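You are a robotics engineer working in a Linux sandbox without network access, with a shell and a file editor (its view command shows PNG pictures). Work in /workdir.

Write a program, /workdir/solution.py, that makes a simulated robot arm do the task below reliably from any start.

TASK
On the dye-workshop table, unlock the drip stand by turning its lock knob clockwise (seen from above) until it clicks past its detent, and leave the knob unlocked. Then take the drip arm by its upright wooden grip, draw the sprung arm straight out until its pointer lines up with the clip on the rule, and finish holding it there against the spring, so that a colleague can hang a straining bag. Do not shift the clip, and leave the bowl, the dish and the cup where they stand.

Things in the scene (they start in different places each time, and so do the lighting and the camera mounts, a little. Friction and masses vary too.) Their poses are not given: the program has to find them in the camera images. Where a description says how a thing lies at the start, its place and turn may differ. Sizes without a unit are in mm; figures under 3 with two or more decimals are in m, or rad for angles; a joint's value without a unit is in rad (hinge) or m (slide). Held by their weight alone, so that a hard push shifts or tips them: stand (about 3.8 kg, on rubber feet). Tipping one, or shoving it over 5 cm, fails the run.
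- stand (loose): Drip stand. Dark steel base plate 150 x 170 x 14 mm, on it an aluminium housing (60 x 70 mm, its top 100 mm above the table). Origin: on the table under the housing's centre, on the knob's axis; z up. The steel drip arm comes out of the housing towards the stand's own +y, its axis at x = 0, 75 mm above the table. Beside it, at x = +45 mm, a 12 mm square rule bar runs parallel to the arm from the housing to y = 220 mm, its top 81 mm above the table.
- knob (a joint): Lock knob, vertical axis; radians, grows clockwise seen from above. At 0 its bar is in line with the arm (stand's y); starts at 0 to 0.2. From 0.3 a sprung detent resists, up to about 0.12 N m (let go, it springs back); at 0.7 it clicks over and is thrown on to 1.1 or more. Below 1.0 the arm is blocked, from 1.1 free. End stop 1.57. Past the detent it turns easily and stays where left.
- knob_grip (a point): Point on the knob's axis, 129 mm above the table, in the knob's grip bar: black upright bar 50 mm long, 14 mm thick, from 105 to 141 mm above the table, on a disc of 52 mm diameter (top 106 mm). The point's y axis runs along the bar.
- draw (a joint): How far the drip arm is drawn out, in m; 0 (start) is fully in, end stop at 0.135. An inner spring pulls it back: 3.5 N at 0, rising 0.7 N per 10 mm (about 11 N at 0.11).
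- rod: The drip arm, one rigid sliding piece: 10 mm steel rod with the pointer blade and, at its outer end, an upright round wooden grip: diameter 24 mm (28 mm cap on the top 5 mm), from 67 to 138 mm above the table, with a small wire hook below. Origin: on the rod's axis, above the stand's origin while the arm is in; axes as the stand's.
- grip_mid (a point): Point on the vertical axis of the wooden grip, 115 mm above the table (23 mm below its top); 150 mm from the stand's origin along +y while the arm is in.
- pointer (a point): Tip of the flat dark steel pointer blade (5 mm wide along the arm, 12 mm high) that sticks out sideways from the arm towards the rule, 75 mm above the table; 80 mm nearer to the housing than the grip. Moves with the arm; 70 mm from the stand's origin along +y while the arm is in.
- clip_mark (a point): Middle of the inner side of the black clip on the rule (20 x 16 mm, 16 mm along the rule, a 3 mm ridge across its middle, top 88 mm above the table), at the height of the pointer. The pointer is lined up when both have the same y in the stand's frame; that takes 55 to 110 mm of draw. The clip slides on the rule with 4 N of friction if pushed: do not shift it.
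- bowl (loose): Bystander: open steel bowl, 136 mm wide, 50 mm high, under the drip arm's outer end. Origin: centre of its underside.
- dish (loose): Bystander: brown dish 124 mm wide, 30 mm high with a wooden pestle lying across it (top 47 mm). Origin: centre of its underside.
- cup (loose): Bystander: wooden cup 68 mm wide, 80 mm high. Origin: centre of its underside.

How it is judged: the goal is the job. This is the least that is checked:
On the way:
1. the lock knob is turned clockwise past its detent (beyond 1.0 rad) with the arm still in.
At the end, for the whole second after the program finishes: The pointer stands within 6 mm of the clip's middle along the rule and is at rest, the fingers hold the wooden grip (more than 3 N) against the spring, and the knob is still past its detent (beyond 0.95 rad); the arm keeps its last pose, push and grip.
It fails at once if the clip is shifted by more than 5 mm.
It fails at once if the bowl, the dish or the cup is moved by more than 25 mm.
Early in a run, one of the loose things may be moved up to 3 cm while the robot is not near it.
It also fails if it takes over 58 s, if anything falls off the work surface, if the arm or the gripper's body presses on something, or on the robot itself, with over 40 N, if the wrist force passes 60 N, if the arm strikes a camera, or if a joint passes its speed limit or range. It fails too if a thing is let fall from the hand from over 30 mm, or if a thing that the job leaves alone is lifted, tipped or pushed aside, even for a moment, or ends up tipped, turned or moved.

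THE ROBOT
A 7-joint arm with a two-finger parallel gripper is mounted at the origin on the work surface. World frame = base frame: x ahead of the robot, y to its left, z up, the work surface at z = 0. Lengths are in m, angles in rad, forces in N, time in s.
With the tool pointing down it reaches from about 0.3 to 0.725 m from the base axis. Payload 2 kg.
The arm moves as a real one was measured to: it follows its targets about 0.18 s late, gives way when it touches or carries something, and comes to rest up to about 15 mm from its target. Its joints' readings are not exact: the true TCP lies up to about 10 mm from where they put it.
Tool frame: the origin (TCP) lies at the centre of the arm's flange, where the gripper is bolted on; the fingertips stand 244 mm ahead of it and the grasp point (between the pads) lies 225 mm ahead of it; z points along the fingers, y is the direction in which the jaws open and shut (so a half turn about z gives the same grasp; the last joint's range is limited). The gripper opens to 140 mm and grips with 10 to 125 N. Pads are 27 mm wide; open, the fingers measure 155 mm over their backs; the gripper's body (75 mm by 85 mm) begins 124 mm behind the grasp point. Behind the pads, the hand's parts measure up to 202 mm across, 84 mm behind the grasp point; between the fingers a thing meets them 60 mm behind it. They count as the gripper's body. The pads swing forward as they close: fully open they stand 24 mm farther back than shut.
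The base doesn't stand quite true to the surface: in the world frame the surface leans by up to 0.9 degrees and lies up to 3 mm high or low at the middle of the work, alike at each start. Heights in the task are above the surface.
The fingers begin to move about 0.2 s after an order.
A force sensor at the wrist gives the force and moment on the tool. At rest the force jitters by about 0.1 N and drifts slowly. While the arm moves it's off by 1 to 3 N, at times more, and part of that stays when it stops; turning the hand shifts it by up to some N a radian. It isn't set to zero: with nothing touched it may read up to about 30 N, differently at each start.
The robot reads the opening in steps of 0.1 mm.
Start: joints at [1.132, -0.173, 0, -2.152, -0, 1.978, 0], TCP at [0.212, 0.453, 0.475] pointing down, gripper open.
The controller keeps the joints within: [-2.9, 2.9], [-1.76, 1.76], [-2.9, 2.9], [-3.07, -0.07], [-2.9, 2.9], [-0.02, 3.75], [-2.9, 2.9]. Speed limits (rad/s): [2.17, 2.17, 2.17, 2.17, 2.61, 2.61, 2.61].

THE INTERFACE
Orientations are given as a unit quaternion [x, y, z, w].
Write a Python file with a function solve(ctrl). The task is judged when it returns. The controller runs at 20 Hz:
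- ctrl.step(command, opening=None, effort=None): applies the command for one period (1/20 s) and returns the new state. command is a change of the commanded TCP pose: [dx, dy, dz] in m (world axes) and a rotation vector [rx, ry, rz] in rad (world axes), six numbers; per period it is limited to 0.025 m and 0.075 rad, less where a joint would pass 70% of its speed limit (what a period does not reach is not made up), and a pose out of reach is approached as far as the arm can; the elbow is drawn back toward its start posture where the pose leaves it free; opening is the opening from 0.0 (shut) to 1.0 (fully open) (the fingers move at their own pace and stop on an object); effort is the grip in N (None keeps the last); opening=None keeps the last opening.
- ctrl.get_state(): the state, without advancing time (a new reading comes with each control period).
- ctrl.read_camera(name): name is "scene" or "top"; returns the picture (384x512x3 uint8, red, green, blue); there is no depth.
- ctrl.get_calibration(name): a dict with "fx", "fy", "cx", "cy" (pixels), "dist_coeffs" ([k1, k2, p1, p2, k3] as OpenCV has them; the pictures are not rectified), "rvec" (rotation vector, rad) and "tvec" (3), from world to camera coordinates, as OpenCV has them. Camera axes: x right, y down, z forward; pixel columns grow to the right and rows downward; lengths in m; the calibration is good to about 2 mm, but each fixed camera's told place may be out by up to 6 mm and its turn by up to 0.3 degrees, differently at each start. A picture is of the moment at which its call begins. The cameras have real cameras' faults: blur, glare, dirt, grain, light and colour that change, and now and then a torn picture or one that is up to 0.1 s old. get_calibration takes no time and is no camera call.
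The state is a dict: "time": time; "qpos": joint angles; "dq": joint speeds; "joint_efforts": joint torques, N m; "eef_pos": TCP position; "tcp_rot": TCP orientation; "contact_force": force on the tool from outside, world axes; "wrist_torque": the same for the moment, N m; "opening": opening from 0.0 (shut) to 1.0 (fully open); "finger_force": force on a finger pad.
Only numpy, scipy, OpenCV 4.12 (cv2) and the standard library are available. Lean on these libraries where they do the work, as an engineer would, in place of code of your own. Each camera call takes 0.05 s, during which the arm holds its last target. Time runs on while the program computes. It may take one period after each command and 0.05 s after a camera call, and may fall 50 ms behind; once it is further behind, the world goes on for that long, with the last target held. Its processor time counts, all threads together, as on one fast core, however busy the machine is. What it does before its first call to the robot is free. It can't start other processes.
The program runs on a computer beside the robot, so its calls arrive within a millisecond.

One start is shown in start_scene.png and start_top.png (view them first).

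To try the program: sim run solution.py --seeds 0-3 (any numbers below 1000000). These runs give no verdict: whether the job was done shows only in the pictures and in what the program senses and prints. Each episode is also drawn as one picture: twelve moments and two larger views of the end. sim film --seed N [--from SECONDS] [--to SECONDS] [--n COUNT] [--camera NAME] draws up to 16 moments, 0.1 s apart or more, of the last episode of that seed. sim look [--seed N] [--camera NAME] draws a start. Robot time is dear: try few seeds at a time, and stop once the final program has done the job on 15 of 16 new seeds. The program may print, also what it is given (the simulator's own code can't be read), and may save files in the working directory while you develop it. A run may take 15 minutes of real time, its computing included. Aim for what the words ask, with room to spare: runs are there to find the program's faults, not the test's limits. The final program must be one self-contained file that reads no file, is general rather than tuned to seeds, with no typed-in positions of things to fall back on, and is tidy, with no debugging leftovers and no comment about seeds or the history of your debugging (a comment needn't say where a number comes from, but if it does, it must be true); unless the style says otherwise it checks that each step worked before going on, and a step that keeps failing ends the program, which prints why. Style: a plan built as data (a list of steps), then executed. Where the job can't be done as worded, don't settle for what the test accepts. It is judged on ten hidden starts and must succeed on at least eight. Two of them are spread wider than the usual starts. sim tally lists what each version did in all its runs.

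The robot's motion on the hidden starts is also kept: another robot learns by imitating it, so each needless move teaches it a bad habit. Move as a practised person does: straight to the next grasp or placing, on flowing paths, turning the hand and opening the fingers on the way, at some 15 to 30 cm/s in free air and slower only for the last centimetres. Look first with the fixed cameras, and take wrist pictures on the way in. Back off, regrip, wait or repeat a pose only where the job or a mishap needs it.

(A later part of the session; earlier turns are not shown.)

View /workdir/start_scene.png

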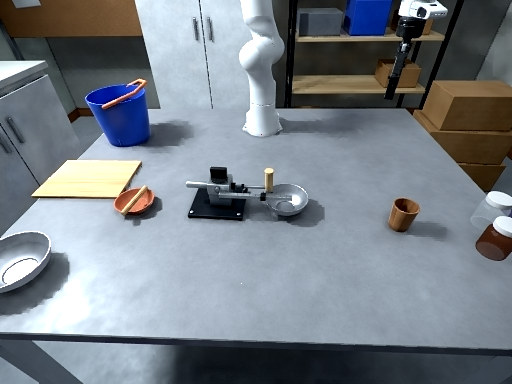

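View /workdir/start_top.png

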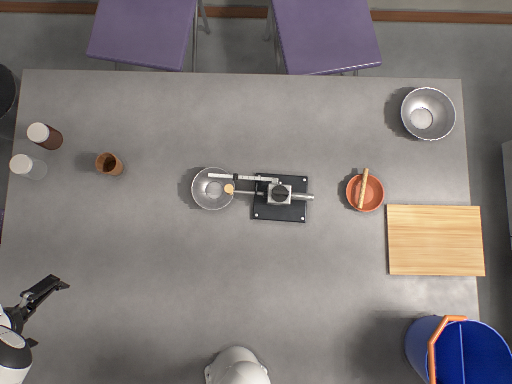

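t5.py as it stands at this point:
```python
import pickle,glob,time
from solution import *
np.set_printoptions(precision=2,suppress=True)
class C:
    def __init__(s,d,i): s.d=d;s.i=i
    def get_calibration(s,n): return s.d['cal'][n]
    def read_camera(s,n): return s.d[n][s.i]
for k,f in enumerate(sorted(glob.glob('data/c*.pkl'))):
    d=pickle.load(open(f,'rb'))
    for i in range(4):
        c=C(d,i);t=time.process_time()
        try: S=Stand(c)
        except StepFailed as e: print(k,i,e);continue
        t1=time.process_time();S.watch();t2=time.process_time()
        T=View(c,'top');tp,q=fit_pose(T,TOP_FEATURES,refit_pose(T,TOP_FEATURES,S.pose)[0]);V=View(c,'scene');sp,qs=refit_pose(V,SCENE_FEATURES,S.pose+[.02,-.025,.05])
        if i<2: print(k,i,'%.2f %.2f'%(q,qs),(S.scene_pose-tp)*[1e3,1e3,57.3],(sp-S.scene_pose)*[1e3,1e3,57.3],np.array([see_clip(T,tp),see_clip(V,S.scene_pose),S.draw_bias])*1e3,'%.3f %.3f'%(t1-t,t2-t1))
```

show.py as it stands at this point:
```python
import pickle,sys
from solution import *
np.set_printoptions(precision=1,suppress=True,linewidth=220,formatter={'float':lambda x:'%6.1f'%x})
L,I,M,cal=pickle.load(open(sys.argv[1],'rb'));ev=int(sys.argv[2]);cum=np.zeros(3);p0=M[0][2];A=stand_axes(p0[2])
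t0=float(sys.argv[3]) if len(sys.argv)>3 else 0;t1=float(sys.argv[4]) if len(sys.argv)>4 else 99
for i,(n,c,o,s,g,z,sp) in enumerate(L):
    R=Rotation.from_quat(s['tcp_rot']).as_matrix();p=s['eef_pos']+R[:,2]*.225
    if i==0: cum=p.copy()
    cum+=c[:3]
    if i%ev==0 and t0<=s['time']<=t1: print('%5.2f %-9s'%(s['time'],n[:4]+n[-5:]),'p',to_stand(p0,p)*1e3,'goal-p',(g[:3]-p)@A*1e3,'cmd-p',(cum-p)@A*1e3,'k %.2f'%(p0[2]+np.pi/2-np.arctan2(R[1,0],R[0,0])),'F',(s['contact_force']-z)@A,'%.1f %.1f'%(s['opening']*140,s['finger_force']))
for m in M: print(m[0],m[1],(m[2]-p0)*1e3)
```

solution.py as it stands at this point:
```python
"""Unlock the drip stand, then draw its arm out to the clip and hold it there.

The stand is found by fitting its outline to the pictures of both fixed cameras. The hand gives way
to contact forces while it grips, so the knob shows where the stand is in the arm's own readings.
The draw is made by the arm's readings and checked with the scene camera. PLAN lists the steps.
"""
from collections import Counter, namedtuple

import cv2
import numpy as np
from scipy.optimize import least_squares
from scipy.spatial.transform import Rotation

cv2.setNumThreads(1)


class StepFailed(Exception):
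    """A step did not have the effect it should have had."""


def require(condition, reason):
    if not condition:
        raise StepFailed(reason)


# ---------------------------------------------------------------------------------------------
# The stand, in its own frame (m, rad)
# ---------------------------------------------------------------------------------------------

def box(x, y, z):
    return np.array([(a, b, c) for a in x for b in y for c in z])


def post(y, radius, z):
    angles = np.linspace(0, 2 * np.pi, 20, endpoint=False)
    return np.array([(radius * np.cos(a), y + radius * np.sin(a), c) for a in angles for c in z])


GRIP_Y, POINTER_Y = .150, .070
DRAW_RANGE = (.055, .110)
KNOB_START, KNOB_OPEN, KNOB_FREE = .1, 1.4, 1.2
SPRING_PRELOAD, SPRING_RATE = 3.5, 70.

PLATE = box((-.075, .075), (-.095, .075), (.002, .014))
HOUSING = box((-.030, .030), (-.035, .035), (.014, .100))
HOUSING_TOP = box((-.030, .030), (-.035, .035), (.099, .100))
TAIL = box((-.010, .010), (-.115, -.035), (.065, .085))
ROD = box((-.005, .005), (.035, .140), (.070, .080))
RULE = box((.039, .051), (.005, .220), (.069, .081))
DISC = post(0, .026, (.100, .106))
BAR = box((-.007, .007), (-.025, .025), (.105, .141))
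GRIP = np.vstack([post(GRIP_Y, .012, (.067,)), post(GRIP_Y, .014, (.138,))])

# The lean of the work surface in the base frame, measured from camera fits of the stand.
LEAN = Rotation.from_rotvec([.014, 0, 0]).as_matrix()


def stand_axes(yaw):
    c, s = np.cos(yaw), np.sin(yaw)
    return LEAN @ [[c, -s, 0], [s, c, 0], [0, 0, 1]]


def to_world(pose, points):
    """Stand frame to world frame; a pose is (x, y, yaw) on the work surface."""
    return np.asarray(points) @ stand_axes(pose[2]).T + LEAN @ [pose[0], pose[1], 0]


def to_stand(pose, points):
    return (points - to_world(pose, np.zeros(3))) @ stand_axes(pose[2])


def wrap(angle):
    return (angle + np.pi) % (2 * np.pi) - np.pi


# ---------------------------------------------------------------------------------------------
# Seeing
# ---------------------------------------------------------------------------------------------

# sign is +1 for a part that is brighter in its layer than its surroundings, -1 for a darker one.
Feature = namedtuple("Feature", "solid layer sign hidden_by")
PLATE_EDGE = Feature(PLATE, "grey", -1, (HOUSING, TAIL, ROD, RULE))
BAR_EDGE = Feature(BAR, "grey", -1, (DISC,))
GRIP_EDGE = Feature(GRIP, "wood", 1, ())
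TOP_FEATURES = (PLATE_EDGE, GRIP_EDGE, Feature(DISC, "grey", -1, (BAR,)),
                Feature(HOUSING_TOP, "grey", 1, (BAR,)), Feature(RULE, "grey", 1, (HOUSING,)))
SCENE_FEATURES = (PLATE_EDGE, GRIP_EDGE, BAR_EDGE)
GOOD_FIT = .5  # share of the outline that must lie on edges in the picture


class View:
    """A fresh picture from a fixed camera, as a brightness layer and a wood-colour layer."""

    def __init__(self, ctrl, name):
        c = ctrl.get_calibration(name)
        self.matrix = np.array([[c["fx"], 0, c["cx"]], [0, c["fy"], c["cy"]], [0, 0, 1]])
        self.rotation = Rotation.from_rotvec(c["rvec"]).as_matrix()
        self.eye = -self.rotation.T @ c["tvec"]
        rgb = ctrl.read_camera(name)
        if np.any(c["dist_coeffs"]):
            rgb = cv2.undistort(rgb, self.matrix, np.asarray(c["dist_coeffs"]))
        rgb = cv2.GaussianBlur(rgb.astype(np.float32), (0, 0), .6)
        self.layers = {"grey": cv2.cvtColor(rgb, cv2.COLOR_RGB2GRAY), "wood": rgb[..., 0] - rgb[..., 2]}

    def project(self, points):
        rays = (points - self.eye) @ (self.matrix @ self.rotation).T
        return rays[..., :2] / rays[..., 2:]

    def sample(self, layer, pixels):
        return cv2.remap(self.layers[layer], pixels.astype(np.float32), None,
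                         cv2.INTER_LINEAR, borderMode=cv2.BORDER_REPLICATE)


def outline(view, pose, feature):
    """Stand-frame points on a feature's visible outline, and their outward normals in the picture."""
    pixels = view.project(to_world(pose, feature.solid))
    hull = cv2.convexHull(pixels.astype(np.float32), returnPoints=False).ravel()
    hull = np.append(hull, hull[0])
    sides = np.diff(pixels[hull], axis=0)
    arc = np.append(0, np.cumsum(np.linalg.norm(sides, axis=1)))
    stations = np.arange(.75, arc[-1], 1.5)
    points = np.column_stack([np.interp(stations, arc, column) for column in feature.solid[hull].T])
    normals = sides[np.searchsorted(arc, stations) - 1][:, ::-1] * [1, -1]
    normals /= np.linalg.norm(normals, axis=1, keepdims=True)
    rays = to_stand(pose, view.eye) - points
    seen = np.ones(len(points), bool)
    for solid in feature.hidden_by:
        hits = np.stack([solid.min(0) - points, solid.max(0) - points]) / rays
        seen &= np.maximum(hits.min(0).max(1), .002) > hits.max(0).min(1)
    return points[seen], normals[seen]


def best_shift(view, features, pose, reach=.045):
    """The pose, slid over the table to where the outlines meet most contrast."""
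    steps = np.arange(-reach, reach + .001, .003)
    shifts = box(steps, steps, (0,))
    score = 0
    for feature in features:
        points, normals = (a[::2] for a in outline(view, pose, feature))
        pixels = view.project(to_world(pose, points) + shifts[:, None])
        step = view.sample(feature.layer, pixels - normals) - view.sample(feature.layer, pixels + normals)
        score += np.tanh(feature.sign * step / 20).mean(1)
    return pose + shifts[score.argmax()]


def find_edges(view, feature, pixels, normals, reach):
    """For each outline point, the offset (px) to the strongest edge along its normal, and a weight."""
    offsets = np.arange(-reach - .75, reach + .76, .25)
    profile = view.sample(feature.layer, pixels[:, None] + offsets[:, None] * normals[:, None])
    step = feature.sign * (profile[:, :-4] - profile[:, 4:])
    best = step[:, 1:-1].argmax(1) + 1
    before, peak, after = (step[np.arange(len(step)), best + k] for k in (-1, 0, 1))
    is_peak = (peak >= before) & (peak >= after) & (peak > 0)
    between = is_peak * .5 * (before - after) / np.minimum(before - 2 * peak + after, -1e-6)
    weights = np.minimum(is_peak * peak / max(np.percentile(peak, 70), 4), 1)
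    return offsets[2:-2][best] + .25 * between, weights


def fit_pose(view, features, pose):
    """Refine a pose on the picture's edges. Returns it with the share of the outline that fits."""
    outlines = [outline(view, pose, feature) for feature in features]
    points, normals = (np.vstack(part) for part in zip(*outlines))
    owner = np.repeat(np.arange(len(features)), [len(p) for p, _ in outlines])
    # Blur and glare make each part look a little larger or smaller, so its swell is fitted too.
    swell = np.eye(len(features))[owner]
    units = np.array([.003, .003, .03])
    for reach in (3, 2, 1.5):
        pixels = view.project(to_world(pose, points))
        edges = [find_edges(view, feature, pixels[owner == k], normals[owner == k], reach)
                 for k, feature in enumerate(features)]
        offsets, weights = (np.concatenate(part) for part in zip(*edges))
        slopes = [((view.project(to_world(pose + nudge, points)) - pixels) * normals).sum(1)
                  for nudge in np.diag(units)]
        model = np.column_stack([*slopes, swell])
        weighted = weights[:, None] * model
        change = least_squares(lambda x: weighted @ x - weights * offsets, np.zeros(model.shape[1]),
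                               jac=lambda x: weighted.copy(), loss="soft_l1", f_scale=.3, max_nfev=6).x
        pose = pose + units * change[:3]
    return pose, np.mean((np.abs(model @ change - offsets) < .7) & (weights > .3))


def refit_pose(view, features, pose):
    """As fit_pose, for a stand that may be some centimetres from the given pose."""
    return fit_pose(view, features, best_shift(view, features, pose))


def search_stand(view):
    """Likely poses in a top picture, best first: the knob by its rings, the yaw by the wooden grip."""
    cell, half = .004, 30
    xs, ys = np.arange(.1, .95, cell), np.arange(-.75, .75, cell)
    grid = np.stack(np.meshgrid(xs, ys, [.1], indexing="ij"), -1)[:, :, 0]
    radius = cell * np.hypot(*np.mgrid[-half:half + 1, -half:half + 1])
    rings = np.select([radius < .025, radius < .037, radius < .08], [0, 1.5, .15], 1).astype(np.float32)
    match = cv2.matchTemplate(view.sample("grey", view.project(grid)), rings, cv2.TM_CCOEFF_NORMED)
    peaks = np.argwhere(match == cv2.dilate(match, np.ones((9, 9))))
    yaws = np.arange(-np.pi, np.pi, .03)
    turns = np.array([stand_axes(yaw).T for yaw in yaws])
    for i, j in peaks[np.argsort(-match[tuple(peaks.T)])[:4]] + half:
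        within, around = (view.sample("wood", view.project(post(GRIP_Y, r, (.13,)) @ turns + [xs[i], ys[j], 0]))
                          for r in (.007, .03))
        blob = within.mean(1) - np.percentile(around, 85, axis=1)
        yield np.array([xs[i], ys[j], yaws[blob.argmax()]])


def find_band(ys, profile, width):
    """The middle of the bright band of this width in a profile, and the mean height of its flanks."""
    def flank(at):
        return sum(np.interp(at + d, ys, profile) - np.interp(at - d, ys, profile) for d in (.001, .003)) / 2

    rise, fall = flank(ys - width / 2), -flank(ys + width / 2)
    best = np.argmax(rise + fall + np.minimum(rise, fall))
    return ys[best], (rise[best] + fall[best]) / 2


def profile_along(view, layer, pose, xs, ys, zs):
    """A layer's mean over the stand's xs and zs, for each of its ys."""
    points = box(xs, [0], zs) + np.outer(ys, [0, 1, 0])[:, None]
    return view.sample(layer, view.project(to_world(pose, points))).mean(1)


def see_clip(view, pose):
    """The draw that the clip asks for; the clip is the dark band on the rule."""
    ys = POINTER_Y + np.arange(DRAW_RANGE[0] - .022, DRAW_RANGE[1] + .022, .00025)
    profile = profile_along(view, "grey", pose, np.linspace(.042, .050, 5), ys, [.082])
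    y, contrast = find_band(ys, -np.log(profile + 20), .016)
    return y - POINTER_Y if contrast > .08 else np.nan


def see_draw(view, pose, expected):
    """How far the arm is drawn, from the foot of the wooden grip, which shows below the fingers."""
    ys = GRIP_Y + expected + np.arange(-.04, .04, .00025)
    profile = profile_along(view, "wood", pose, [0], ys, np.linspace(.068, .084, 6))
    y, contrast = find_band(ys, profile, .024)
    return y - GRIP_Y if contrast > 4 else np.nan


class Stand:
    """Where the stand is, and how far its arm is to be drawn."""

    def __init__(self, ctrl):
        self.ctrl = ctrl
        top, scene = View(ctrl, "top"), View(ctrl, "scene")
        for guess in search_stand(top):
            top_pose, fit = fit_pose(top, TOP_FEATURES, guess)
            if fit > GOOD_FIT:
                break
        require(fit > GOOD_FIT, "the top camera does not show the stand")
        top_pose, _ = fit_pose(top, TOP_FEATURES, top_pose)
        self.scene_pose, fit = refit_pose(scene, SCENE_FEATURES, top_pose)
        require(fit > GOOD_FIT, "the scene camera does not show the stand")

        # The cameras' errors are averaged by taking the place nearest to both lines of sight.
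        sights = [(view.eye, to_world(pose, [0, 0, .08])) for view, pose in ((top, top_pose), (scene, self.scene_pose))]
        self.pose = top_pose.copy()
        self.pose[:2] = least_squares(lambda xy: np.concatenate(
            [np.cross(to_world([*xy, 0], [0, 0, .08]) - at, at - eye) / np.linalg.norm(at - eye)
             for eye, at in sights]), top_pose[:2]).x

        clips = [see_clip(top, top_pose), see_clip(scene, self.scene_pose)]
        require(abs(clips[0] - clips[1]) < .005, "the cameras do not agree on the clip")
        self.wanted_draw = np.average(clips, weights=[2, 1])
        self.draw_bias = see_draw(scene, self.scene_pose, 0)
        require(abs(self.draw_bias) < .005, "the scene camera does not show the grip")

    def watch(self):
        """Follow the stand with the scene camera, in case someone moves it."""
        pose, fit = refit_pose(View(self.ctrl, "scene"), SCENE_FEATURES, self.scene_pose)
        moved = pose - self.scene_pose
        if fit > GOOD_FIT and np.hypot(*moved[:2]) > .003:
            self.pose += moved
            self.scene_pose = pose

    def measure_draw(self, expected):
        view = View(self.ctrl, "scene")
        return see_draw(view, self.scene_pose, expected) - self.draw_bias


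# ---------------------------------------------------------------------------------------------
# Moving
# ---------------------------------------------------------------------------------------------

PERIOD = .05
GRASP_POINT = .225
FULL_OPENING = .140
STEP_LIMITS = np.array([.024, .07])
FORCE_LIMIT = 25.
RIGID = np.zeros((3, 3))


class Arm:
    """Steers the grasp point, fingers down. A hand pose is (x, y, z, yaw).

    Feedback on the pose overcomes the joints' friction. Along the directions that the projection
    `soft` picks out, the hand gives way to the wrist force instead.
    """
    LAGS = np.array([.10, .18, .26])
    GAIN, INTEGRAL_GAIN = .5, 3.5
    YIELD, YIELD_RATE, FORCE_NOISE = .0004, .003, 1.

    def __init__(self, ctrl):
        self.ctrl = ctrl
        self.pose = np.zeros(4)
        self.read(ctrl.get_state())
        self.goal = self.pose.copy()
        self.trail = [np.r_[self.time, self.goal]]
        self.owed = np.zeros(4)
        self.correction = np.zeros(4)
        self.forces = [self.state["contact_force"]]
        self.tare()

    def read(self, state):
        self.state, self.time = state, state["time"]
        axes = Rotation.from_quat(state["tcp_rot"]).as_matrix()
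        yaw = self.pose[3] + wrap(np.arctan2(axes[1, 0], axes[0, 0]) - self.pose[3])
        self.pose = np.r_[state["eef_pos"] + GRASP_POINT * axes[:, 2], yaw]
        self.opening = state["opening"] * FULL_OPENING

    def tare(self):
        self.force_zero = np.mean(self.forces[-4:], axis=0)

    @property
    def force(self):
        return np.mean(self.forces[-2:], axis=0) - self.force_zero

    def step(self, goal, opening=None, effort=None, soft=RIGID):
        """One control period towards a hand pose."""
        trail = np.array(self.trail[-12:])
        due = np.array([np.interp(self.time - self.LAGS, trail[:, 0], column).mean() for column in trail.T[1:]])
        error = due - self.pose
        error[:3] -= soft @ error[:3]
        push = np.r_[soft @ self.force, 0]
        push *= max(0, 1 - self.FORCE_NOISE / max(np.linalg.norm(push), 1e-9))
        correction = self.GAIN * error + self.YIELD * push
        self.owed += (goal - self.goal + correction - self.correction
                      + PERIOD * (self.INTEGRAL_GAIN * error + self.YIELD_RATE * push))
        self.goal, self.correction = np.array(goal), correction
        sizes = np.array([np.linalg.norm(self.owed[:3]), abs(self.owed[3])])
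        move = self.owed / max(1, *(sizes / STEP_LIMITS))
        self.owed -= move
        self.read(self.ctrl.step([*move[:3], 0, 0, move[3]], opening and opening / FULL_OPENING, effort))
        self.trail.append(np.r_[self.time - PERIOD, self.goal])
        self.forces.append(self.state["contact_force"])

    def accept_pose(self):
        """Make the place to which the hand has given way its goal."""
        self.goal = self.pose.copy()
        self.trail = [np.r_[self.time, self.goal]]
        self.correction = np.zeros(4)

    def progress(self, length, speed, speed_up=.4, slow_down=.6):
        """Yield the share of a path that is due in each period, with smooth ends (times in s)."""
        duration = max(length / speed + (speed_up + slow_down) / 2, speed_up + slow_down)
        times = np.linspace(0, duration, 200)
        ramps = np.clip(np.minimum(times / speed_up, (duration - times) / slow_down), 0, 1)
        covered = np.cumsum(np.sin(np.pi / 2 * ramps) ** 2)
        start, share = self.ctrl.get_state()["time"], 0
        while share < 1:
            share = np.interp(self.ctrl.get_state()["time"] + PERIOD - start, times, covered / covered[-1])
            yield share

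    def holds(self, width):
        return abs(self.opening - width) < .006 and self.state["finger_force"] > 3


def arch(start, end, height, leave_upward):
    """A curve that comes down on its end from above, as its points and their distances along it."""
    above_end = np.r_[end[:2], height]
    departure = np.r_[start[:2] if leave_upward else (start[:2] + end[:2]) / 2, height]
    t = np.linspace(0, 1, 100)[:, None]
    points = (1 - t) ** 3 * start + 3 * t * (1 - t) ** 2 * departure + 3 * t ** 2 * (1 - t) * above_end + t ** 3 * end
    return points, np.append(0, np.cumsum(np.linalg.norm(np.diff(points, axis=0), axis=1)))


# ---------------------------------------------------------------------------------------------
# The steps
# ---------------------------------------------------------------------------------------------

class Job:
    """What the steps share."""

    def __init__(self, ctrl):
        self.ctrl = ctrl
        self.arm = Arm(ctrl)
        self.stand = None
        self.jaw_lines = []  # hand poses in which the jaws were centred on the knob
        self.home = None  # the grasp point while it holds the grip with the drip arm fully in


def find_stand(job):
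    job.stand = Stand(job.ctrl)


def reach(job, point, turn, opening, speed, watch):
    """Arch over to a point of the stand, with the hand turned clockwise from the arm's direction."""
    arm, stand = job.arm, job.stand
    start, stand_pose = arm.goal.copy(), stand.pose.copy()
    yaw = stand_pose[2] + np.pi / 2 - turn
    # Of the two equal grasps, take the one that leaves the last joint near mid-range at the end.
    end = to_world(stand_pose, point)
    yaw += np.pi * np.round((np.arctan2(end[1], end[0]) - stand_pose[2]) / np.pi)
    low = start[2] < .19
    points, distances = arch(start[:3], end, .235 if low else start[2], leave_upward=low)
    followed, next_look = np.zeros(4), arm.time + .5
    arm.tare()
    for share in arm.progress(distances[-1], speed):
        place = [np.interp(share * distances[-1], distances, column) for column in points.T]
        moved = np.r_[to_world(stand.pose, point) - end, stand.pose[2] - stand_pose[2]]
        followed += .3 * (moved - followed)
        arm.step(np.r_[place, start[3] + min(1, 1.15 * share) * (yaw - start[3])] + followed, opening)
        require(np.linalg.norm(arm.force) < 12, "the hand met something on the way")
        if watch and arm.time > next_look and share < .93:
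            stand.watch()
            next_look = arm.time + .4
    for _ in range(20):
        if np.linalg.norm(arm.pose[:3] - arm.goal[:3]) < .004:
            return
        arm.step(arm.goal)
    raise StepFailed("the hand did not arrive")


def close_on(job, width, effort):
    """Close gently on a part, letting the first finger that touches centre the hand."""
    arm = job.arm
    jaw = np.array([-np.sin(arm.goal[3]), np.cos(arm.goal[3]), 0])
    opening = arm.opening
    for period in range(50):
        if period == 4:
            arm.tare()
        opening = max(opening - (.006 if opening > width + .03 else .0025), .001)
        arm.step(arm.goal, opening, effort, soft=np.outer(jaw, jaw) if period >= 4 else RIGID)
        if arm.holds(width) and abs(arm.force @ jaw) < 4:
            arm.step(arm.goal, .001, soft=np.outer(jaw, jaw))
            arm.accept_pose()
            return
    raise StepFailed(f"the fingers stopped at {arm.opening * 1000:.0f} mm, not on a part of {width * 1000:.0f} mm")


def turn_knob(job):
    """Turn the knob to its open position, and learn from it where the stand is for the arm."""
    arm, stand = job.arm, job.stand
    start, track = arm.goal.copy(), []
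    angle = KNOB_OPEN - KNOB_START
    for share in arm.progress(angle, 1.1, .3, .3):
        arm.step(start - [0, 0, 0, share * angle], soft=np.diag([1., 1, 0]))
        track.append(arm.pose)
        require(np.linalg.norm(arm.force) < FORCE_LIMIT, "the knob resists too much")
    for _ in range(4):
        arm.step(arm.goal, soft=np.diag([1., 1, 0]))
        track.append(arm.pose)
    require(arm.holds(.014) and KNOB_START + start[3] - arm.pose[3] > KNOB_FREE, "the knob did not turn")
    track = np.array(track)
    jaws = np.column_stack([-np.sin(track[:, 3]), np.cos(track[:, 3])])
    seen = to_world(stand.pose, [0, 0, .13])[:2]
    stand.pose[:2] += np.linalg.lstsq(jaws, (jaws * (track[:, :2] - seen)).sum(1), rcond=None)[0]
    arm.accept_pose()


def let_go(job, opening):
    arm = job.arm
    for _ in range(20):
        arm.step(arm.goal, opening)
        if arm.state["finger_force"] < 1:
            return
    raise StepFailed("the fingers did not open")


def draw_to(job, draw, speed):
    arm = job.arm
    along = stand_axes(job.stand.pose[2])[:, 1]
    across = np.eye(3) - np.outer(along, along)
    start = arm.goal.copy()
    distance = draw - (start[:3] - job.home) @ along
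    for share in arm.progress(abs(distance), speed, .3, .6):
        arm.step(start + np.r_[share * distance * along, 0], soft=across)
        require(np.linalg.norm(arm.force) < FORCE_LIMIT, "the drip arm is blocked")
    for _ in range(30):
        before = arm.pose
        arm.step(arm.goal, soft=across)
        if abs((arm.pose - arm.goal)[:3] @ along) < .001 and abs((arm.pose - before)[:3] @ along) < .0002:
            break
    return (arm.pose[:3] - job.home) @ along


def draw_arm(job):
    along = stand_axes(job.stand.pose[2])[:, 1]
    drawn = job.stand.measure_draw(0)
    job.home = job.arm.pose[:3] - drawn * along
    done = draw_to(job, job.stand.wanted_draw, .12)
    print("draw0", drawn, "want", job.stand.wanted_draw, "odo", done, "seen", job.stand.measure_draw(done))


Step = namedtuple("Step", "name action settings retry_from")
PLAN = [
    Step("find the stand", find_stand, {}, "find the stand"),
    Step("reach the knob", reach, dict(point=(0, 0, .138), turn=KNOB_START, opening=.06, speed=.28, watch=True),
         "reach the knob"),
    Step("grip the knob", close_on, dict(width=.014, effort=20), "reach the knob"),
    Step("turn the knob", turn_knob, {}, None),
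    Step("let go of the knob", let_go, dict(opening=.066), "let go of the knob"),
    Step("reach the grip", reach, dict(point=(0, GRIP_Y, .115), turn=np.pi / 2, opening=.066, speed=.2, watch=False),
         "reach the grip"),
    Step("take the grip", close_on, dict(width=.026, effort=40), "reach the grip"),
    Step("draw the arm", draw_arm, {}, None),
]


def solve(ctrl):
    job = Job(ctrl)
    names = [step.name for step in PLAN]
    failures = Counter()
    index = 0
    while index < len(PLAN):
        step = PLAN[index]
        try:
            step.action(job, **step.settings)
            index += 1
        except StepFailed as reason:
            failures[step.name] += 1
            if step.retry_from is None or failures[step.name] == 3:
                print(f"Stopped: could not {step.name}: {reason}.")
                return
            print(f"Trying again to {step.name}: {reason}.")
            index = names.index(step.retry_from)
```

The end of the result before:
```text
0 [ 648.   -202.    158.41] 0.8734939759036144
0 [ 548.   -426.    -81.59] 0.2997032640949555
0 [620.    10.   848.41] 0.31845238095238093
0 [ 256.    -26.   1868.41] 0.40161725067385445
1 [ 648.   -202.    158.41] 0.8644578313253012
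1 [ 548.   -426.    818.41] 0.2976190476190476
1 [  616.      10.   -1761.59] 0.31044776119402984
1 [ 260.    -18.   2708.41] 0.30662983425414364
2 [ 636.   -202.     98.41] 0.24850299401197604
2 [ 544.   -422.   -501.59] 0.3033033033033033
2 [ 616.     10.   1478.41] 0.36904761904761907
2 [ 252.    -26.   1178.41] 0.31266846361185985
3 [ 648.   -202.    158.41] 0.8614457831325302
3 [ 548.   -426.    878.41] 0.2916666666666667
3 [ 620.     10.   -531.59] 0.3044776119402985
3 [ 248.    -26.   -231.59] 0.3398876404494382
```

```bash
cd /workdir; sed -i 's/top_pose, fit = fit_pose(top, TOP_FEATURES, guess)/top_pose, fit = fit_pose(top, TOP_FEATURES, refit_pose(top, TOP_FEATURES, guess)[0])/; /top_pose, _ = fit_pose(top, TOP_FEATURES, top_pose)/d; s/^GOOD_FIT = .5 /GOOD_FIT = .55 /' solution.py; python3 t5.py | grep -v '\['; cat solution.py devtail.py > dev.py; sim run dev.py --seeds 0; python3 show.py $(ls data/r*|tail -1) 2
```

```text
seed 0: ran (14.55 s)
  peaks (forces smoothed over 0.04 s; joint_speed as a share of its limit): {'wrist_N': 8.95, 'joint_speed': 0.46}
  printed:
    draw0 0.0 want 0.06458333333333337 odo 0.06427520647660091 seen 0.06427520647660093
    /workdir/data/r1799223002271406018.pkl
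seed 0 drawn, picture: /workdir/pics/film_19_0.png
1 run
 0.15 reac knob p [-565.0  563.5  244.5] goal-p [   0.2   -0.2    0.0] cmd-p [   0.2   -0.2    0.0] k 0.09 F [  -0.0    0.1   -0.1] 140.0 0.0
 0.25 reac knob p [-565.0  563.5  244.5] goal-p [   3.8   -3.8    0.1] cmd-p [   3.9   -3.9    0.1] k 0.09 F [  -0.1   -0.2    0.0] 140.0 0.0
 0.35 reac knob p [-564.3  563.5  244.5] goal-p [  13.7  -14.3    0.3] cmd-p [  14.7  -15.4    0.3] k 0.09 F [  -1.0    0.7   -0.1] 130.1 0.0
 0.45 reac knob p [-559.6  562.2  244.3] goal-p [  26.1  -30.1    0.8] cmd-p [  30.1  -35.6    0.9] k 0.10 F [  -1.5    1.4    0.4] 105.2 0.0
 0.55 reac knob p [-546.6  554.1  243.3] goal-p [  33.0  -41.7    2.2] cmd-p [  41.3  -55.5    3.0] k 0.11 F [  -2.3    2.2   -1.5] 80.2 0.0
 0.70 reac knob p [-512.6  526.4  244.1] goal-p [  28.7  -43.7    1.8] cmd-p [  37.2  -65.2    3.8] k 0.12 F [  -1.2    0.6   -0.2] 60.0 0.0
 0.80 reac knob p [-488.0  502.0  246.7] goal-p [  24.0  -39.0   -0.6] cmd-p [  31.6  -66.1    0.9] k 0.11 F [  -1.1    1.1   -0.8] 60.0 0.0
 0.90 reac knob p [-463.2  472.9  249.5] goal-p [  18.9  -29.7   -3.2] cmd-p [  22.6  -56.7   -3.6] k 0.11 F [   0.3   -1.0   -0.1] 60.0 0.0
 1.00 reac knob p [-443.1  445.8  251.1] goal-p [  18.7  -22.3   -4.6] cmd-p [  18.3  -45.5   -7.5] k 0.11 F [   0.9   -0.5   -0.4] 60.0 0.0
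 1.15 reac knob p [-422.6  415.6  249.7] goal-p [  28.0  -21.7   -3.1] cmd-p [  28.8  -40.8   -7.3] k 0.10 F [  -0.7    0.3    0.1] 60.0 0.0
 1.25 reac knob p [-406.8  398.0  247.2] goal-p [  32.0  -23.9   -0.7] cmd-p [  37.8  -43.2   -4.8] k 0.09 F [  -1.9    0.4   -0.0] 60.0 0.0
 1.35 reac knob p [-384.1  378.4  245.2] goal-p [  29.1  -24.0    1.2] cmd-p [  37.0  -43.3   -1.7] k 0.09 F [  -1.4    1.0   -1.7] 60.0 0.0
 1.45 reac knob p [-359.1  357.8  244.3] goal-p [  24.0  -23.2    1.8] cmd-p [  30.3  -41.6    0.2] k 0.10 F [   0.5   -0.9   -0.4] 60.0 0.0
 1.60 reac knob p [-328.5  329.5  244.4] goal-p [  23.1  -24.6    1.0] cmd-p [  25.9  -41.8    0.1] k 0.10 F [  -0.6    1.3    0.2] 60.0 0.0
 1.70 reac knob p [-311.2  310.8  244.2] goal-p [  25.7  -25.6    0.6] cmd-p [  29.3  -43.8   -0.1] k 0.10 F [  -0.4    0.8    0.0] 60.0 0.0
 1.80 reac knob p [-293.9  288.6  242.6] goal-p [  28.2  -23.1    1.4] cmd-p [  33.1  -40.7    1.4] k 0.10 F [  -0.9    0.6   -0.3] 60.0 0.0
 1.90 reac knob p [-277.7  265.7  241.1] goal-p [  31.8  -19.9    1.8] cmd-p [  39.4  -34.7    3.5] k 0.10 F [   0.5   -0.1   -0.7] 60.0 0.0
 2.05 reac knob p [-253.7  238.2  243.1] goal-p [  37.5  -22.1   -2.3] cmd-p [  50.4  -34.2   -0.9] k 0.10 F [   0.1    0.5    0.1] 60.0 0.0
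 2.15 reac knob p [-234.6  222.7  244.4] goal-p [  38.3  -26.3   -5.4] cmd-p [  57.4  -39.8   -6.0] k 0.09 F [  -2.1    1.2   -0.0] 60.0 0.0
 2.25 reac knob p [-209.3  202.7  243.4] goal-p [  32.7  -26.0   -6.5] cmd-p [  54.4  -41.0   -9.3] k 0.09 F [   0.0    0.7    1.4] 60.0 0.0
 2.35 reac knob p [-183.1  178.5  239.5] goal-p [  26.2  -21.5   -5.3] cmd-p [  46.4  -35.0   -9.0] k 0.09 F [   0.5   -0.0   -0.2] 60.0 0.0
 2.50 reac knob p [-152.8  147.4  232.1] goal-p [  25.5  -19.8   -2.9] cmd-p [  43.0  -28.8   -5.0] k 0.10 F [  -0.8   -0.1   -0.6] 60.0 0.0
 2.60 reac knob p [-135.6  131.7  228.7] goal-p [  27.9  -23.7   -3.7] cmd-p [  47.0  -32.5   -4.6] k 0.10 F [  -0.6   -0.3   -0.5] 60.0 0.0
 2.70 reac knob p [-116.7  114.9  226.6] goal-p [  28.4  -26.4   -6.8] cmd-p [  49.3  -36.7   -7.9] k 0.10 F [  -0.6    1.4   -0.9] 60.0 0.0
 2.80 reac knob p [ -96.6   96.3  224.3] goal-p [  27.7  -27.0  -10.9] cmd-p [  49.6  -38.7  -13.6] k 0.10 F [   0.7    0.7   -0.8] 60.0 0.0
 2.95 reac knob p [ -68.2   67.3  217.0] goal-p [  27.4  -26.2  -16.9] cmd-p [  49.6  -38.3  -22.6] k 0.10 F [   0.0    0.4    0.7] 60.0 0.0
 3.05 reac knob p [ -49.7   50.1  209.5] goal-p [  26.3  -26.4  -21.9] cmd-p [  50.5  -40.1  -30.3] k 0.10 F [  -0.2   -0.2    1.5] 60.0 0.0
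 3.15 reac knob p [ -29.3   29.8  198.6] goal-p [  19.4  -19.7  -26.7] cmd-p [  43.7  -34.1  -38.2] k 0.10 F [   0.4    0.2    0.4] 60.0 0.0
 3.25 reac knob p [ -11.0   10.2  182.9] goal-p [   8.4   -7.4  -26.9] cmd-p [  30.5  -19.3  -41.2] k 0.10 F [   1.0   -1.2    1.4] 60.0 0.0
 3.35 reac knob p [   1.5   -3.9  162.2] goal-p [  -1.9    4.3  -17.6] cmd-p [  16.7   -2.8  -32.2] k 0.10 F [   1.1   -2.6    0.6] 60.0 0.0
 3.45 reac knob p [   7.0  -10.2  140.6] goal-p [  -7.0   10.2   -1.4] cmd-p [   7.8    8.6  -11.6] k 0.10 F [   0.5   -1.3   -0.3] 60.0 0.0
 3.55 reac knob p [   8.0   -8.8  125.9] goal-p [  -8.0    8.8   12.1] cmd-p [   3.8   11.1   10.0] k 0.09 F [   0.8   -1.0   -2.8] 60.0 0.0
 3.65 reac knob p [   8.2   -2.5  122.9] goal-p [  -8.2    2.5   15.1] cmd-p [   0.9    4.8   20.6] k 0.08 F [  -1.6   -0.2   -2.2] 60.0 0.7
 3.75 reac knob p [   8.7    0.8  125.8] goal-p [  -8.7   -0.8   12.2] cmd-p [  -2.9   -0.8   21.7] k 0.08 F [  -0.8    0.4   -2.0] 60.0 0.0
 3.85 reac knob p [  10.9    1.9  133.0] goal-p [ -10.9   -1.9    5.0] cmd-p [  -8.9   -3.3   15.7] k 0.08 F [   0.5    0.4    0.0] 60.0 0.0
 3.95 reac knob p [  11.8    0.7  140.9] goal-p [ -11.8   -0.7   -2.9] cmd-p [ -14.7   -2.6    4.7] k 0.09 F [  -0.2    0.5    0.2] 60.0 0.0
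 4.05 reac knob p [  10.8   -1.2  145.5] goal-p [ -10.8    1.2   -7.5] cmd-p [ -17.7    0.2   -4.7] k 0.09 F [   0.4   -0.1    0.9] 60.0 0.0
 4.15 reac knob p [   5.9   -1.9  144.3] goal-p [  -5.9    1.9   -6.3] cmd-p [ -14.9    2.1   -7.0] k 0.10 F [   0.1   -0.4    0.5] 60.0 0.0
 4.25 reac knob p [   0.6   -0.9  140.0] goal-p [  -0.6    0.9   -2.0] cmd-p [  -8.3    1.7   -3.0] k 0.10 F [  -0.1   -0.4    0.4] 60.0 0.0
 4.35 grip knob p [  -1.8    0.7  136.1] goal-p [   1.8   -0.7    1.9] cmd-p [  -3.8   -0.5    2.8] k 0.10 F [  -0.4   -0.3   -0.9] 60.0 0.0
 4.45 grip knob p [  -1.9    2.2  134.8] goal-p [   1.9   -2.2    3.2] cmd-p [  -2.5   -3.2    6.3] k 0.10 F [   0.2    0.5   -0.5] 60.0 0.0
 4.55 grip knob p [  -1.8    2.5  135.2] goal-p [   1.8   -2.5    2.8] cmd-p [  -3.8   -4.7    7.3] k 0.10 F [   0.4    0.6    0.3] 48.4 0.0
 4.65 grip knob p [  -1.5    1.4  136.7] goal-p [   1.5   -1.4    1.3] cmd-p [  -4.2   -4.2    6.0] k 0.10 F [   0.4    0.2    0.3] 39.6 0.0
 4.75 grip knob p [  -1.2    0.1  138.5] goal-p [   1.2   -0.1   -0.5] cmd-p [  -4.4   -2.5    3.6] k 0.10 F [   0.3   -0.5    0.9] 34.6 0.0
 4.85 grip knob p [  -0.9   -0.2  139.5] goal-p [   0.9    0.2   -1.5] cmd-p [  -4.7   -1.6    1.5] k 0.10 F [   0.8   -0.4    0.3] 29.6 0.1
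 4.95 grip knob p [  -0.5    0.6  139.5] goal-p [   0.5   -0.6   -1.5] cmd-p [  -5.2   -2.7    0.7] k 0.10 F [   0.8    0.2    0.6] 24.6 0.1
 5.05 grip knob p [   1.5    0.6  139.6] goal-p [  -1.5   -0.6   -1.6] cmd-p [  -7.1   -3.2    0.2] k 0.10 F [   1.6   -0.3    1.1] 19.6 0.1
 5.15 grip knob p [   3.8    0.4  139.7] goal-p [  -3.8   -0.4   -1.7] cmd-p [  -9.0   -3.3   -0.5] k 0.10 F [   2.6   -0.4    0.5] 14.6 0.9
 5.25 grip knob p [   4.0    0.3  139.7] goal-p [  -4.0   -0.3   -1.7] cmd-p [  -8.8   -3.6   -1.2] k 0.10 F [   2.0   -0.3    1.9] 13.1 20.0
 5.35 turn knob p [   4.0    0.3  139.7] goal-p [   0.0   -0.0    0.0] cmd-p [  -8.0   -3.6   -1.1] k 0.10 F [   2.5    0.3    2.7] 13.1 20.1
 5.45 turn knob p [   4.1    0.3  139.7] goal-p [  -0.0    0.0    0.0] cmd-p [  -7.6   -3.5   -1.1] k 0.11 F [   2.5   -0.0    2.6] 13.1 20.1
 5.55 turn knob p [   4.3    0.3  139.7] goal-p [  -0.2    0.1    0.0] cmd-p [  -7.3   -3.5   -1.1] k 0.14 F [   2.7    0.4    3.0] 13.1 20.1
 5.65 turn knob p [   4.7    0.2  139.7] goal-p [  -0.7    0.2   -0.0] cmd-p [  -7.2   -3.3   -1.1] k 0.21 F [   2.8    0.1    1.9] 13.1 20.0
 5.75 turn knob p [   5.4    0.0  139.8] goal-p [  -1.4    0.3   -0.1] cmd-p [  -6.9   -3.2   -1.3] k 0.31 F [   4.7   -0.6   -1.5] 13.1 19.8
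 5.85 turn knob p [   6.1   -0.2  139.8] goal-p [  -2.1    0.5   -0.1] cmd-p [  -6.0   -3.3   -1.3] k 0.42 F [   5.0   -0.9   -1.6] 13.1 19.8
 5.95 turn knob p [   6.8   -0.5  139.8] goal-p [  -2.8    0.9   -0.1] cmd-p [  -5.4   -3.5   -1.3] k 0.54 F [   5.8   -0.7   -0.7] 13.1 19.8
 6.05 turn knob p [   7.5   -1.0  139.8] goal-p [  -3.5    1.3   -0.1] cmd-p [  -4.4   -2.9   -1.3] k 0.66 F [   5.2   -1.2   -0.8] 13.1 19.9
 6.15 turn knob p [   8.1   -1.5  139.8] goal-p [  -4.1    1.8   -0.1] cmd-p [  -3.9   -2.8   -1.4] k 0.77 F [   5.1   -1.4   -0.4] 13.1 19.9
 6.25 turn knob p [   8.7   -2.1  139.9] goal-p [  -4.6    2.4   -0.1] cmd-p [  -3.2   -2.7   -1.4] k 0.89 F [   4.7   -2.2   -0.5] 13.1 19.8
 6.35 turn knob p [   9.2   -2.8  139.9] goal-p [  -5.2    3.1   -0.2] cmd-p [  -2.9   -2.8   -1.4] k 1.00 F [   4.0   -2.1    0.6] 13.1 19.9
 6.45 turn knob p [   9.7   -3.5  139.9] goal-p [  -5.6    3.8   -0.2] cmd-p [  -2.6   -2.5   -1.5] k 1.11 F [   3.7   -1.6   -0.0] 13.1 19.8
 6.55 turn knob p [  10.0   -4.2  139.9] goal-p [  -6.0    4.6   -0.2] cmd-p [  -2.3   -2.1   -1.5] k 1.22 F [   2.9   -3.0    0.2] 13.1 19.8
 6.65 turn knob p [  10.2   -4.9  139.9] goal-p [  -6.2    5.2   -0.2] cmd-p [  -1.9   -2.3   -1.5] k 1.32 F [   3.8   -2.0    0.4] 13.1 19.8
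 6.75 turn knob p [  10.4   -5.5  139.9] goal-p [  -6.4    5.8   -0.2] cmd-p [  -1.0   -1.9   -1.6] k 1.40 F [   2.7   -1.5    1.2] 13.1 19.8
 6.85 turn knob p [  10.5   -5.8  139.9] goal-p [  -6.4    6.1   -0.2] cmd-p [  -1.0   -1.8   -1.6] k 1.43 F [   2.7   -1.2    1.3] 13.1 19.8
 6.95 turn knob p [  10.5   -5.8  139.9] goal-p [  -6.5    6.2   -0.2] cmd-p [  -0.6   -1.9   -1.7] k 1.44 F [   2.0   -1.0    1.5] 13.1 19.8
 7.05 let  knob p [  10.6   -5.8  139.9] goal-p [  -0.1   -0.0   -0.0] cmd-p [  -0.7   -1.9   -1.7] k 1.43 F [   2.1   -1.2    1.5] 13.1 19.9
 7.15 let  knob p [  10.6   -5.8  139.9] goal-p [  -0.1   -0.0    0.0] cmd-p [  -0.8   -1.9   -1.7] k 1.43 F [   1.6   -0.9    1.6] 13.1 19.9
 7.25 reac grip p [   9.4   -4.6  139.1] goal-p [   1.1   -1.2    1.0] cmd-p [   0.7   -3.5   -0.4] k 1.43 F [  -0.1    0.1   -1.3] 35.5 0.0
 7.35 reac grip p [   8.8   -3.8  138.6] goal-p [   1.7   -1.9    4.8] cmd-p [   2.3   -5.3    4.2] k 1.43 F [   0.3    0.3   -0.7] 60.5 0.0
 7.45 reac grip p [   8.9   -3.9  139.4] goal-p [   1.5   -0.7   14.3] cmd-p [   2.8   -5.0   15.1] k 1.43 F [  -0.0    0.2   -1.4] 66.0 0.0
 7.55 reac grip p [  10.0   -4.7  143.6] goal-p [   0.1    4.8   26.6] cmd-p [   1.6    0.5   30.6] k 1.44 F [   0.1    0.2   -1.8] 66.0 0.0
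 7.65 reac grip p [  12.1   -3.9  153.5] goal-p [  -2.5   14.2   33.6] cmd-p [  -2.0   11.6   43.1] k 1.45 F [  -0.2   -1.5   -2.4] 66.0 0.0
 7.75 reac grip p [  13.6    2.2  170.6] goal-p [  -4.9   23.3   29.4] cmd-p [  -6.3   23.6   44.2] k 1.46 F [  -0.3   -1.4   -1.4] 66.0 0.0
 7.85 reac grip p [  13.5   15.1  192.3] goal-p [  -5.7   28.6   15.8] cmd-p [  -9.4   31.8   31.6] k 1.47 F [   1.1   -0.8   -0.2] 66.0 0.0
 7.95 reac grip p [  11.6   33.9  211.7] goal-p [  -4.7   29.6   -1.2] cmd-p [  -9.8   34.6   10.0] k 1.48 F [  -0.2   -0.7    1.4] 66.0 0.0
 8.05 reac grip p [   9.1   56.3  222.9] goal-p [  -3.2   26.8  -15.1] cmd-p [  -8.6   31.9  -11.4] k 1.50 F [  -0.9    0.0    0.3] 66.0 0.0
 8.15 reac grip p [   8.1   79.1  223.7] goal-p [  -3.1   22.4  -23.6] cmd-p [  -8.9   25.8  -27.4] k 1.51 F [  -0.1   -0.8    0.8] 66.0 0.0
 8.25 reac grip p [   4.0   99.4  215.0] goal-p [   0.2   17.9  -27.1] cmd-p [  -5.1   19.1  -35.9] k 1.52 F [   0.6   -0.1    0.7] 66.0 0.0
 8.35 reac grip p [   1.4  115.6  199.6] goal-p [   2.3   13.9  -27.5] cmd-p [  -1.0   13.5  -38.6] k 1.54 F [  -0.6   -0.9    0.7] 66.0 0.0
 8.45 reac grip p [   0.8  127.7  180.6] goal-p [   2.6    9.8  -26.2] cmd-p [   0.9    8.7  -37.5] k 1.55 F [  -0.9   -0.1    0.0] 66.0 0.0
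 8.55 reac grip p [   1.3  136.3  160.5] goal-p [   1.9    5.3  -22.5] cmd-p [   0.9    3.9  -33.0] k 1.56 F [   0.5   -0.1   -1.1] 66.0 0.0
 8.65 reac grip p [   2.1  141.5  141.5] goal-p [   1.1    1.5  -15.8] cmd-p [   0.2   -0.3  -24.9] k 1.57 F [   0.8   -1.3   -2.2] 66.0 0.0
 8.75 reac grip p [   2.7  143.7  125.6] goal-p [   0.6   -0.5   -7.3] cmd-p [  -0.4   -2.7  -14.2] k 1.58 F [   0.9    0.7   -1.4] 66.0 0.0
 8.85 reac grip p [   3.0  143.7  115.1] goal-p [   0.3   -0.5    0.4] cmd-p [  -0.7   -2.9   -3.7] k 1.58 F [  -0.3   -0.0   -2.4] 66.0 0.0
 8.95 reac grip p [   3.2  143.4  110.7] goal-p [   0.1   -0.2    4.3] cmd-p [  -1.0   -2.5    2.9] k 1.58 F [  -0.4   -0.7   -1.8] 66.0 0.0
 9.05 reac grip p [   3.5  143.3  110.8] goal-p [  -0.2   -0.1    4.2] cmd-p [  -1.3   -2.3    4.1] k 1.58 F [   0.0   -0.7   -0.8] 66.0 0.0
 9.15 take grip p [   3.6  143.4  111.3] goal-p [  -0.3   -0.2    3.7] cmd-p [  -1.7   -2.5    4.6] k 1.58 F [   0.2   -0.4   -0.8] 66.0 0.0
 9.25 take grip p [   3.8  143.7  111.9] goal-p [  -0.5   -0.5    3.1] cmd-p [  -2.1   -3.0    4.9] k 1.58 F [   0.1   -0.3   -0.6] 66.0 0.0
 9.35 take grip p [   4.1  144.0  112.7] goal-p [  -0.8   -0.8    2.3] cmd-p [  -2.7   -3.1    4.7] k 1.57 F [   0.3    0.3   -0.1] 60.4 0.0
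 9.45 take grip p [   4.4  144.2  113.7] goal-p [  -1.1   -1.0    1.3] cmd-p [  -3.4   -3.4    4.0] k 1.57 F [  -0.0    0.2    0.0] 51.6 0.0
 9.55 take grip p [   4.6  144.5  114.4] goal-p [  -1.3   -1.3    0.6] cmd-p [  -4.2   -3.7    3.3] k 1.57 F [   0.1    0.2   -0.2] 46.6 0.0
 9.65 take grip p [   4.7  144.7  114.8] goal-p [  -1.4   -1.5    0.2] cmd-p [  -4.8   -3.9    2.7] k 1.57 F [   0.1   -0.2    0.2] 41.6 0.0
 9.75 take grip p [   4.7  144.7  114.9] goal-p [  -1.5   -1.5    0.1] cmd-p [  -5.4   -3.9    2.6] k 1.57 F [  -0.1   -0.3   -0.0] 36.6 0.0
 9.85 take grip p [   4.7  144.8  114.9] goal-p [  -1.5   -1.6    0.1] cmd-p [  -5.9   -3.9    2.6] k 1.57 F [   0.2    0.1    0.1] 31.6 0.0
 9.95 take grip p [   4.7  145.1  115.0] goal-p [  -1.4   -1.9   -0.0] cmd-p [  -6.4   -4.3    2.5] k 1.57 F [   0.2   -0.9   -0.9] 27.0 11.7
10.10 drawe arm p [   4.8  145.0  115.1] goal-p [  -0.0    0.2   -0.0] cmd-p [  -6.7   -4.0    2.3] k 1.57 F [  -0.2   -0.1   -0.2] 25.8 39.1
10.20 drawe arm p [   4.7  145.1  115.1] goal-p [   0.0    3.4    0.0] cmd-p [  -6.7   -0.8    2.4] k 1.57 F [  -0.1   -0.4   -0.1] 25.8 39.1
10.30 drawe arm p [   4.7  145.3  115.1] goal-p [   0.1   12.2    0.0] cmd-p [  -6.6    8.9    2.4] k 1.57 F [   0.4   -2.2   -0.2] 25.8 39.2
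10.40 drawe arm p [   4.6  145.8  115.0] goal-p [   0.1   23.5    0.1] cmd-p [  -6.5   24.0    2.4] k 1.57 F [   1.4   -4.4   -0.5] 25.8 39.3
10.50 drawe arm p [   4.6  150.9  115.1] goal-p [   0.2   30.4    0.0] cmd-p [  -6.0   38.2    2.0] k 1.57 F [   3.5   -5.8   -1.9] 25.8 39.2
10.60 drawe arm p [   4.6  162.3  115.0] goal-p [   0.2   29.9    0.1] cmd-p [  -4.2   44.7    0.9] k 1.57 F [   5.6   -6.6   -2.9] 25.8 39.3
10.70 drawe arm p [   4.7  177.7  114.9] goal-p [   0.0   23.0    0.2] cmd-p [  -2.4   41.7    0.3] k 1.57 F [   6.0   -6.8   -1.8] 25.8 39.3
10.80 drawe arm p [   5.0  192.7  114.7] goal-p [  -0.3   13.6    0.4] cmd-p [  -1.6   32.8    0.4] k 1.57 F [   2.1   -7.9   -0.6] 25.8 39.4
10.90 drawe arm p [   5.1  203.3  114.6] goal-p [  -0.4    5.6    0.5] cmd-p [  -2.4   23.5    0.6] k 1.57 F [   2.9   -6.8   -0.8] 25.8 39.8
11.00 drawe arm p [   5.2  207.8  114.6] goal-p [  -0.4    1.8    0.5] cmd-p [  -1.7   18.6    0.5] k 1.57 F [   2.4   -6.9   -1.0] 25.8 39.8
11.10 drawe arm p [   5.1  208.1  114.6] goal-p [  -0.4    1.6    0.5] cmd-p [  -1.5   18.8    0.3] k 1.57 F [   2.1   -8.2   -0.8] 25.8 39.8
11.20 drawe arm p [   5.1  208.0  114.6] goal-p [  -0.4    1.6    0.5] cmd-p [  -1.3   19.7    0.2] k 1.57 F [   1.7   -7.8   -0.8] 25.8 39.8
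11.30 drawe arm p [   5.1  208.0  114.6] goal-p [  -0.4    1.6    0.5] cmd-p [  -1.1   20.3    0.2] k 1.57 F [   1.5   -8.0   -0.5] 25.8 39.8
11.40 drawe arm p [   5.1  208.1  114.6] goal-p [  -0.4    1.6    0.5] cmd-p [  -1.0   20.8    0.1] k 1.57 F [   1.3   -8.0   -0.4] 25.8 39.8
11.50 drawe arm p [   5.1  208.0  114.6] goal-p [  -0.4    1.6    0.5] cmd-p [  -1.0   21.4    0.1] k 1.57 F [   1.1   -7.8   -0.7] 25.8 39.8
11.60 drawe arm p [   5.1  208.0  114.6] goal-p [  -0.4    1.6    0.5] cmd-p [  -0.9   22.0    0.0] k 1.57 F [   1.1   -7.9   -0.6] 25.8 39.8
11.70 drawe arm p [   5.1  208.0  114.5] goal-p [  -0.3    1.6    0.6] cmd-p [  -0.9   22.5    0.1] k 1.57 F [   1.1   -8.0   -0.6] 25.8 39.8
11.80 drawe arm p [   5.1  208.1  114.6] goal-p [  -0.4    1.5    0.5] cmd-p [  -0.7   23.0    0.0] k 1.57 F [   1.3   -7.8   -0.3] 25.8 39.8
11.90 drawe arm p [   5.1  208.5  114.6] goal-p [  -0.4    1.2    0.5] cmd-p [  -0.7   23.0    0.0] k 1.57 F [   1.5   -7.9   -0.5] 25.8 39.8
12.00 drawe arm p [   5.1  208.9  114.5] goal-p [  -0.4    0.7    0.6] cmd-p [  -0.4   22.7   -0.1] k 1.57 F [   1.3   -7.9   -0.5] 25.8 39.8
12.10 drawe arm p [   5.1  209.3  114.5] goal-p [  -0.4    0.3    0.6] cmd-p [  -0.4   22.3   -0.1] k 1.57 F [   1.1   -8.0   -0.4] 25.8 39.8
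12.25 afteafter p [   5.1  209.5  114.5] goal-p [  -0.3    0.1    0.6] cmd-p [  -0.4   22.1   -0.1] k 1.57 F [   1.2   -7.7   -0.2] 25.8 39.8
12.35 afteafter p [   5.1  209.5  114.5] goal-p [  -0.4    0.1    0.6] cmd-p [  -0.4   22.1   -0.1] k 1.57 F [   1.2   -7.9   -0.3] 25.8 39.8
12.45 afteafter p [   5.1  209.5  114.5] goal-p [  -0.3    0.1    0.6] cmd-p [  -0.4   22.1   -0.1] k 1.57 F [   1.1   -8.0   -0.2] 25.8 39.8
12.55 afteafter p [   5.1  209.5  114.5] goal-p [  -0.3    0.1    0.6] cmd-p [  -0.4   22.1   -0.1] k 1.57 F [   1.1   -7.9   -0.2] 25.8 39.8
12.65 afteafter p [   5.1  209.6  114.5] goal-p [  -0.3    0.1    0.6] cmd-p [  -0.4   22.1   -0.1] k 1.57 F [   1.1   -7.8   -0.1] 25.8 39.8
12.75 afteafter p [   5.1  209.6  114.5] goal-p [  -0.3    0.1    0.6] cmd-p [  -0.4   22.1   -0.1] k 1.57 F [   1.0   -8.0   -0.2] 25.8 39.8
12.85 afteafter p [   5.1  209.6  114.5] goal-p [  -0.3    0.0    0.6] cmd-p [  -0.4   22.0   -0.1] k 1.57 F [   1.0   -7.9   -0.2] 25.8 39.8
12.95 afteafter p [   5.1  209.6  114.5] goal-p [  -0.3    0.0    0.6] cmd-p [  -0.4   22.0   -0.1] k 1.57 F [   1.0   -7.9   -0.3] 25.8 39.8
13.05 afteafter p [   5.1  209.6  114.5] goal-p [  -0.3   -0.0    0.6] cmd-p [  -0.4   22.0   -0.1] k 1.57 F [   1.2   -7.9   -0.2] 25.8 39.8
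13.15 afteafter p [   5.1  209.7  114.5] goal-p [  -0.3   -0.1    0.6] cmd-p [  -0.4   21.9   -0.1] k 1.57 F [   1.3   -7.9   -0.3] 25.8 39.8
find the stand 0.1 [   0.0    0.0    0.0]
reach the knob 4.25 [   0.0    0.0    0.0]
grip the knob 5.25 [   0.0    0.0    0.0]
turn the knob 6.95 [   0.8   -7.5    0.0]
let go of the knob 7.2 [   0.8   -7.5    0.0]
reach the grip 9.1 [   0.8   -7.5    0.0]
take the grip 10.0 [   0.8   -7.5    0.0]
draw the arm 12.15 [   0.8   -7.5    0.0]
```

View /workdir/pics/film_19_0.png

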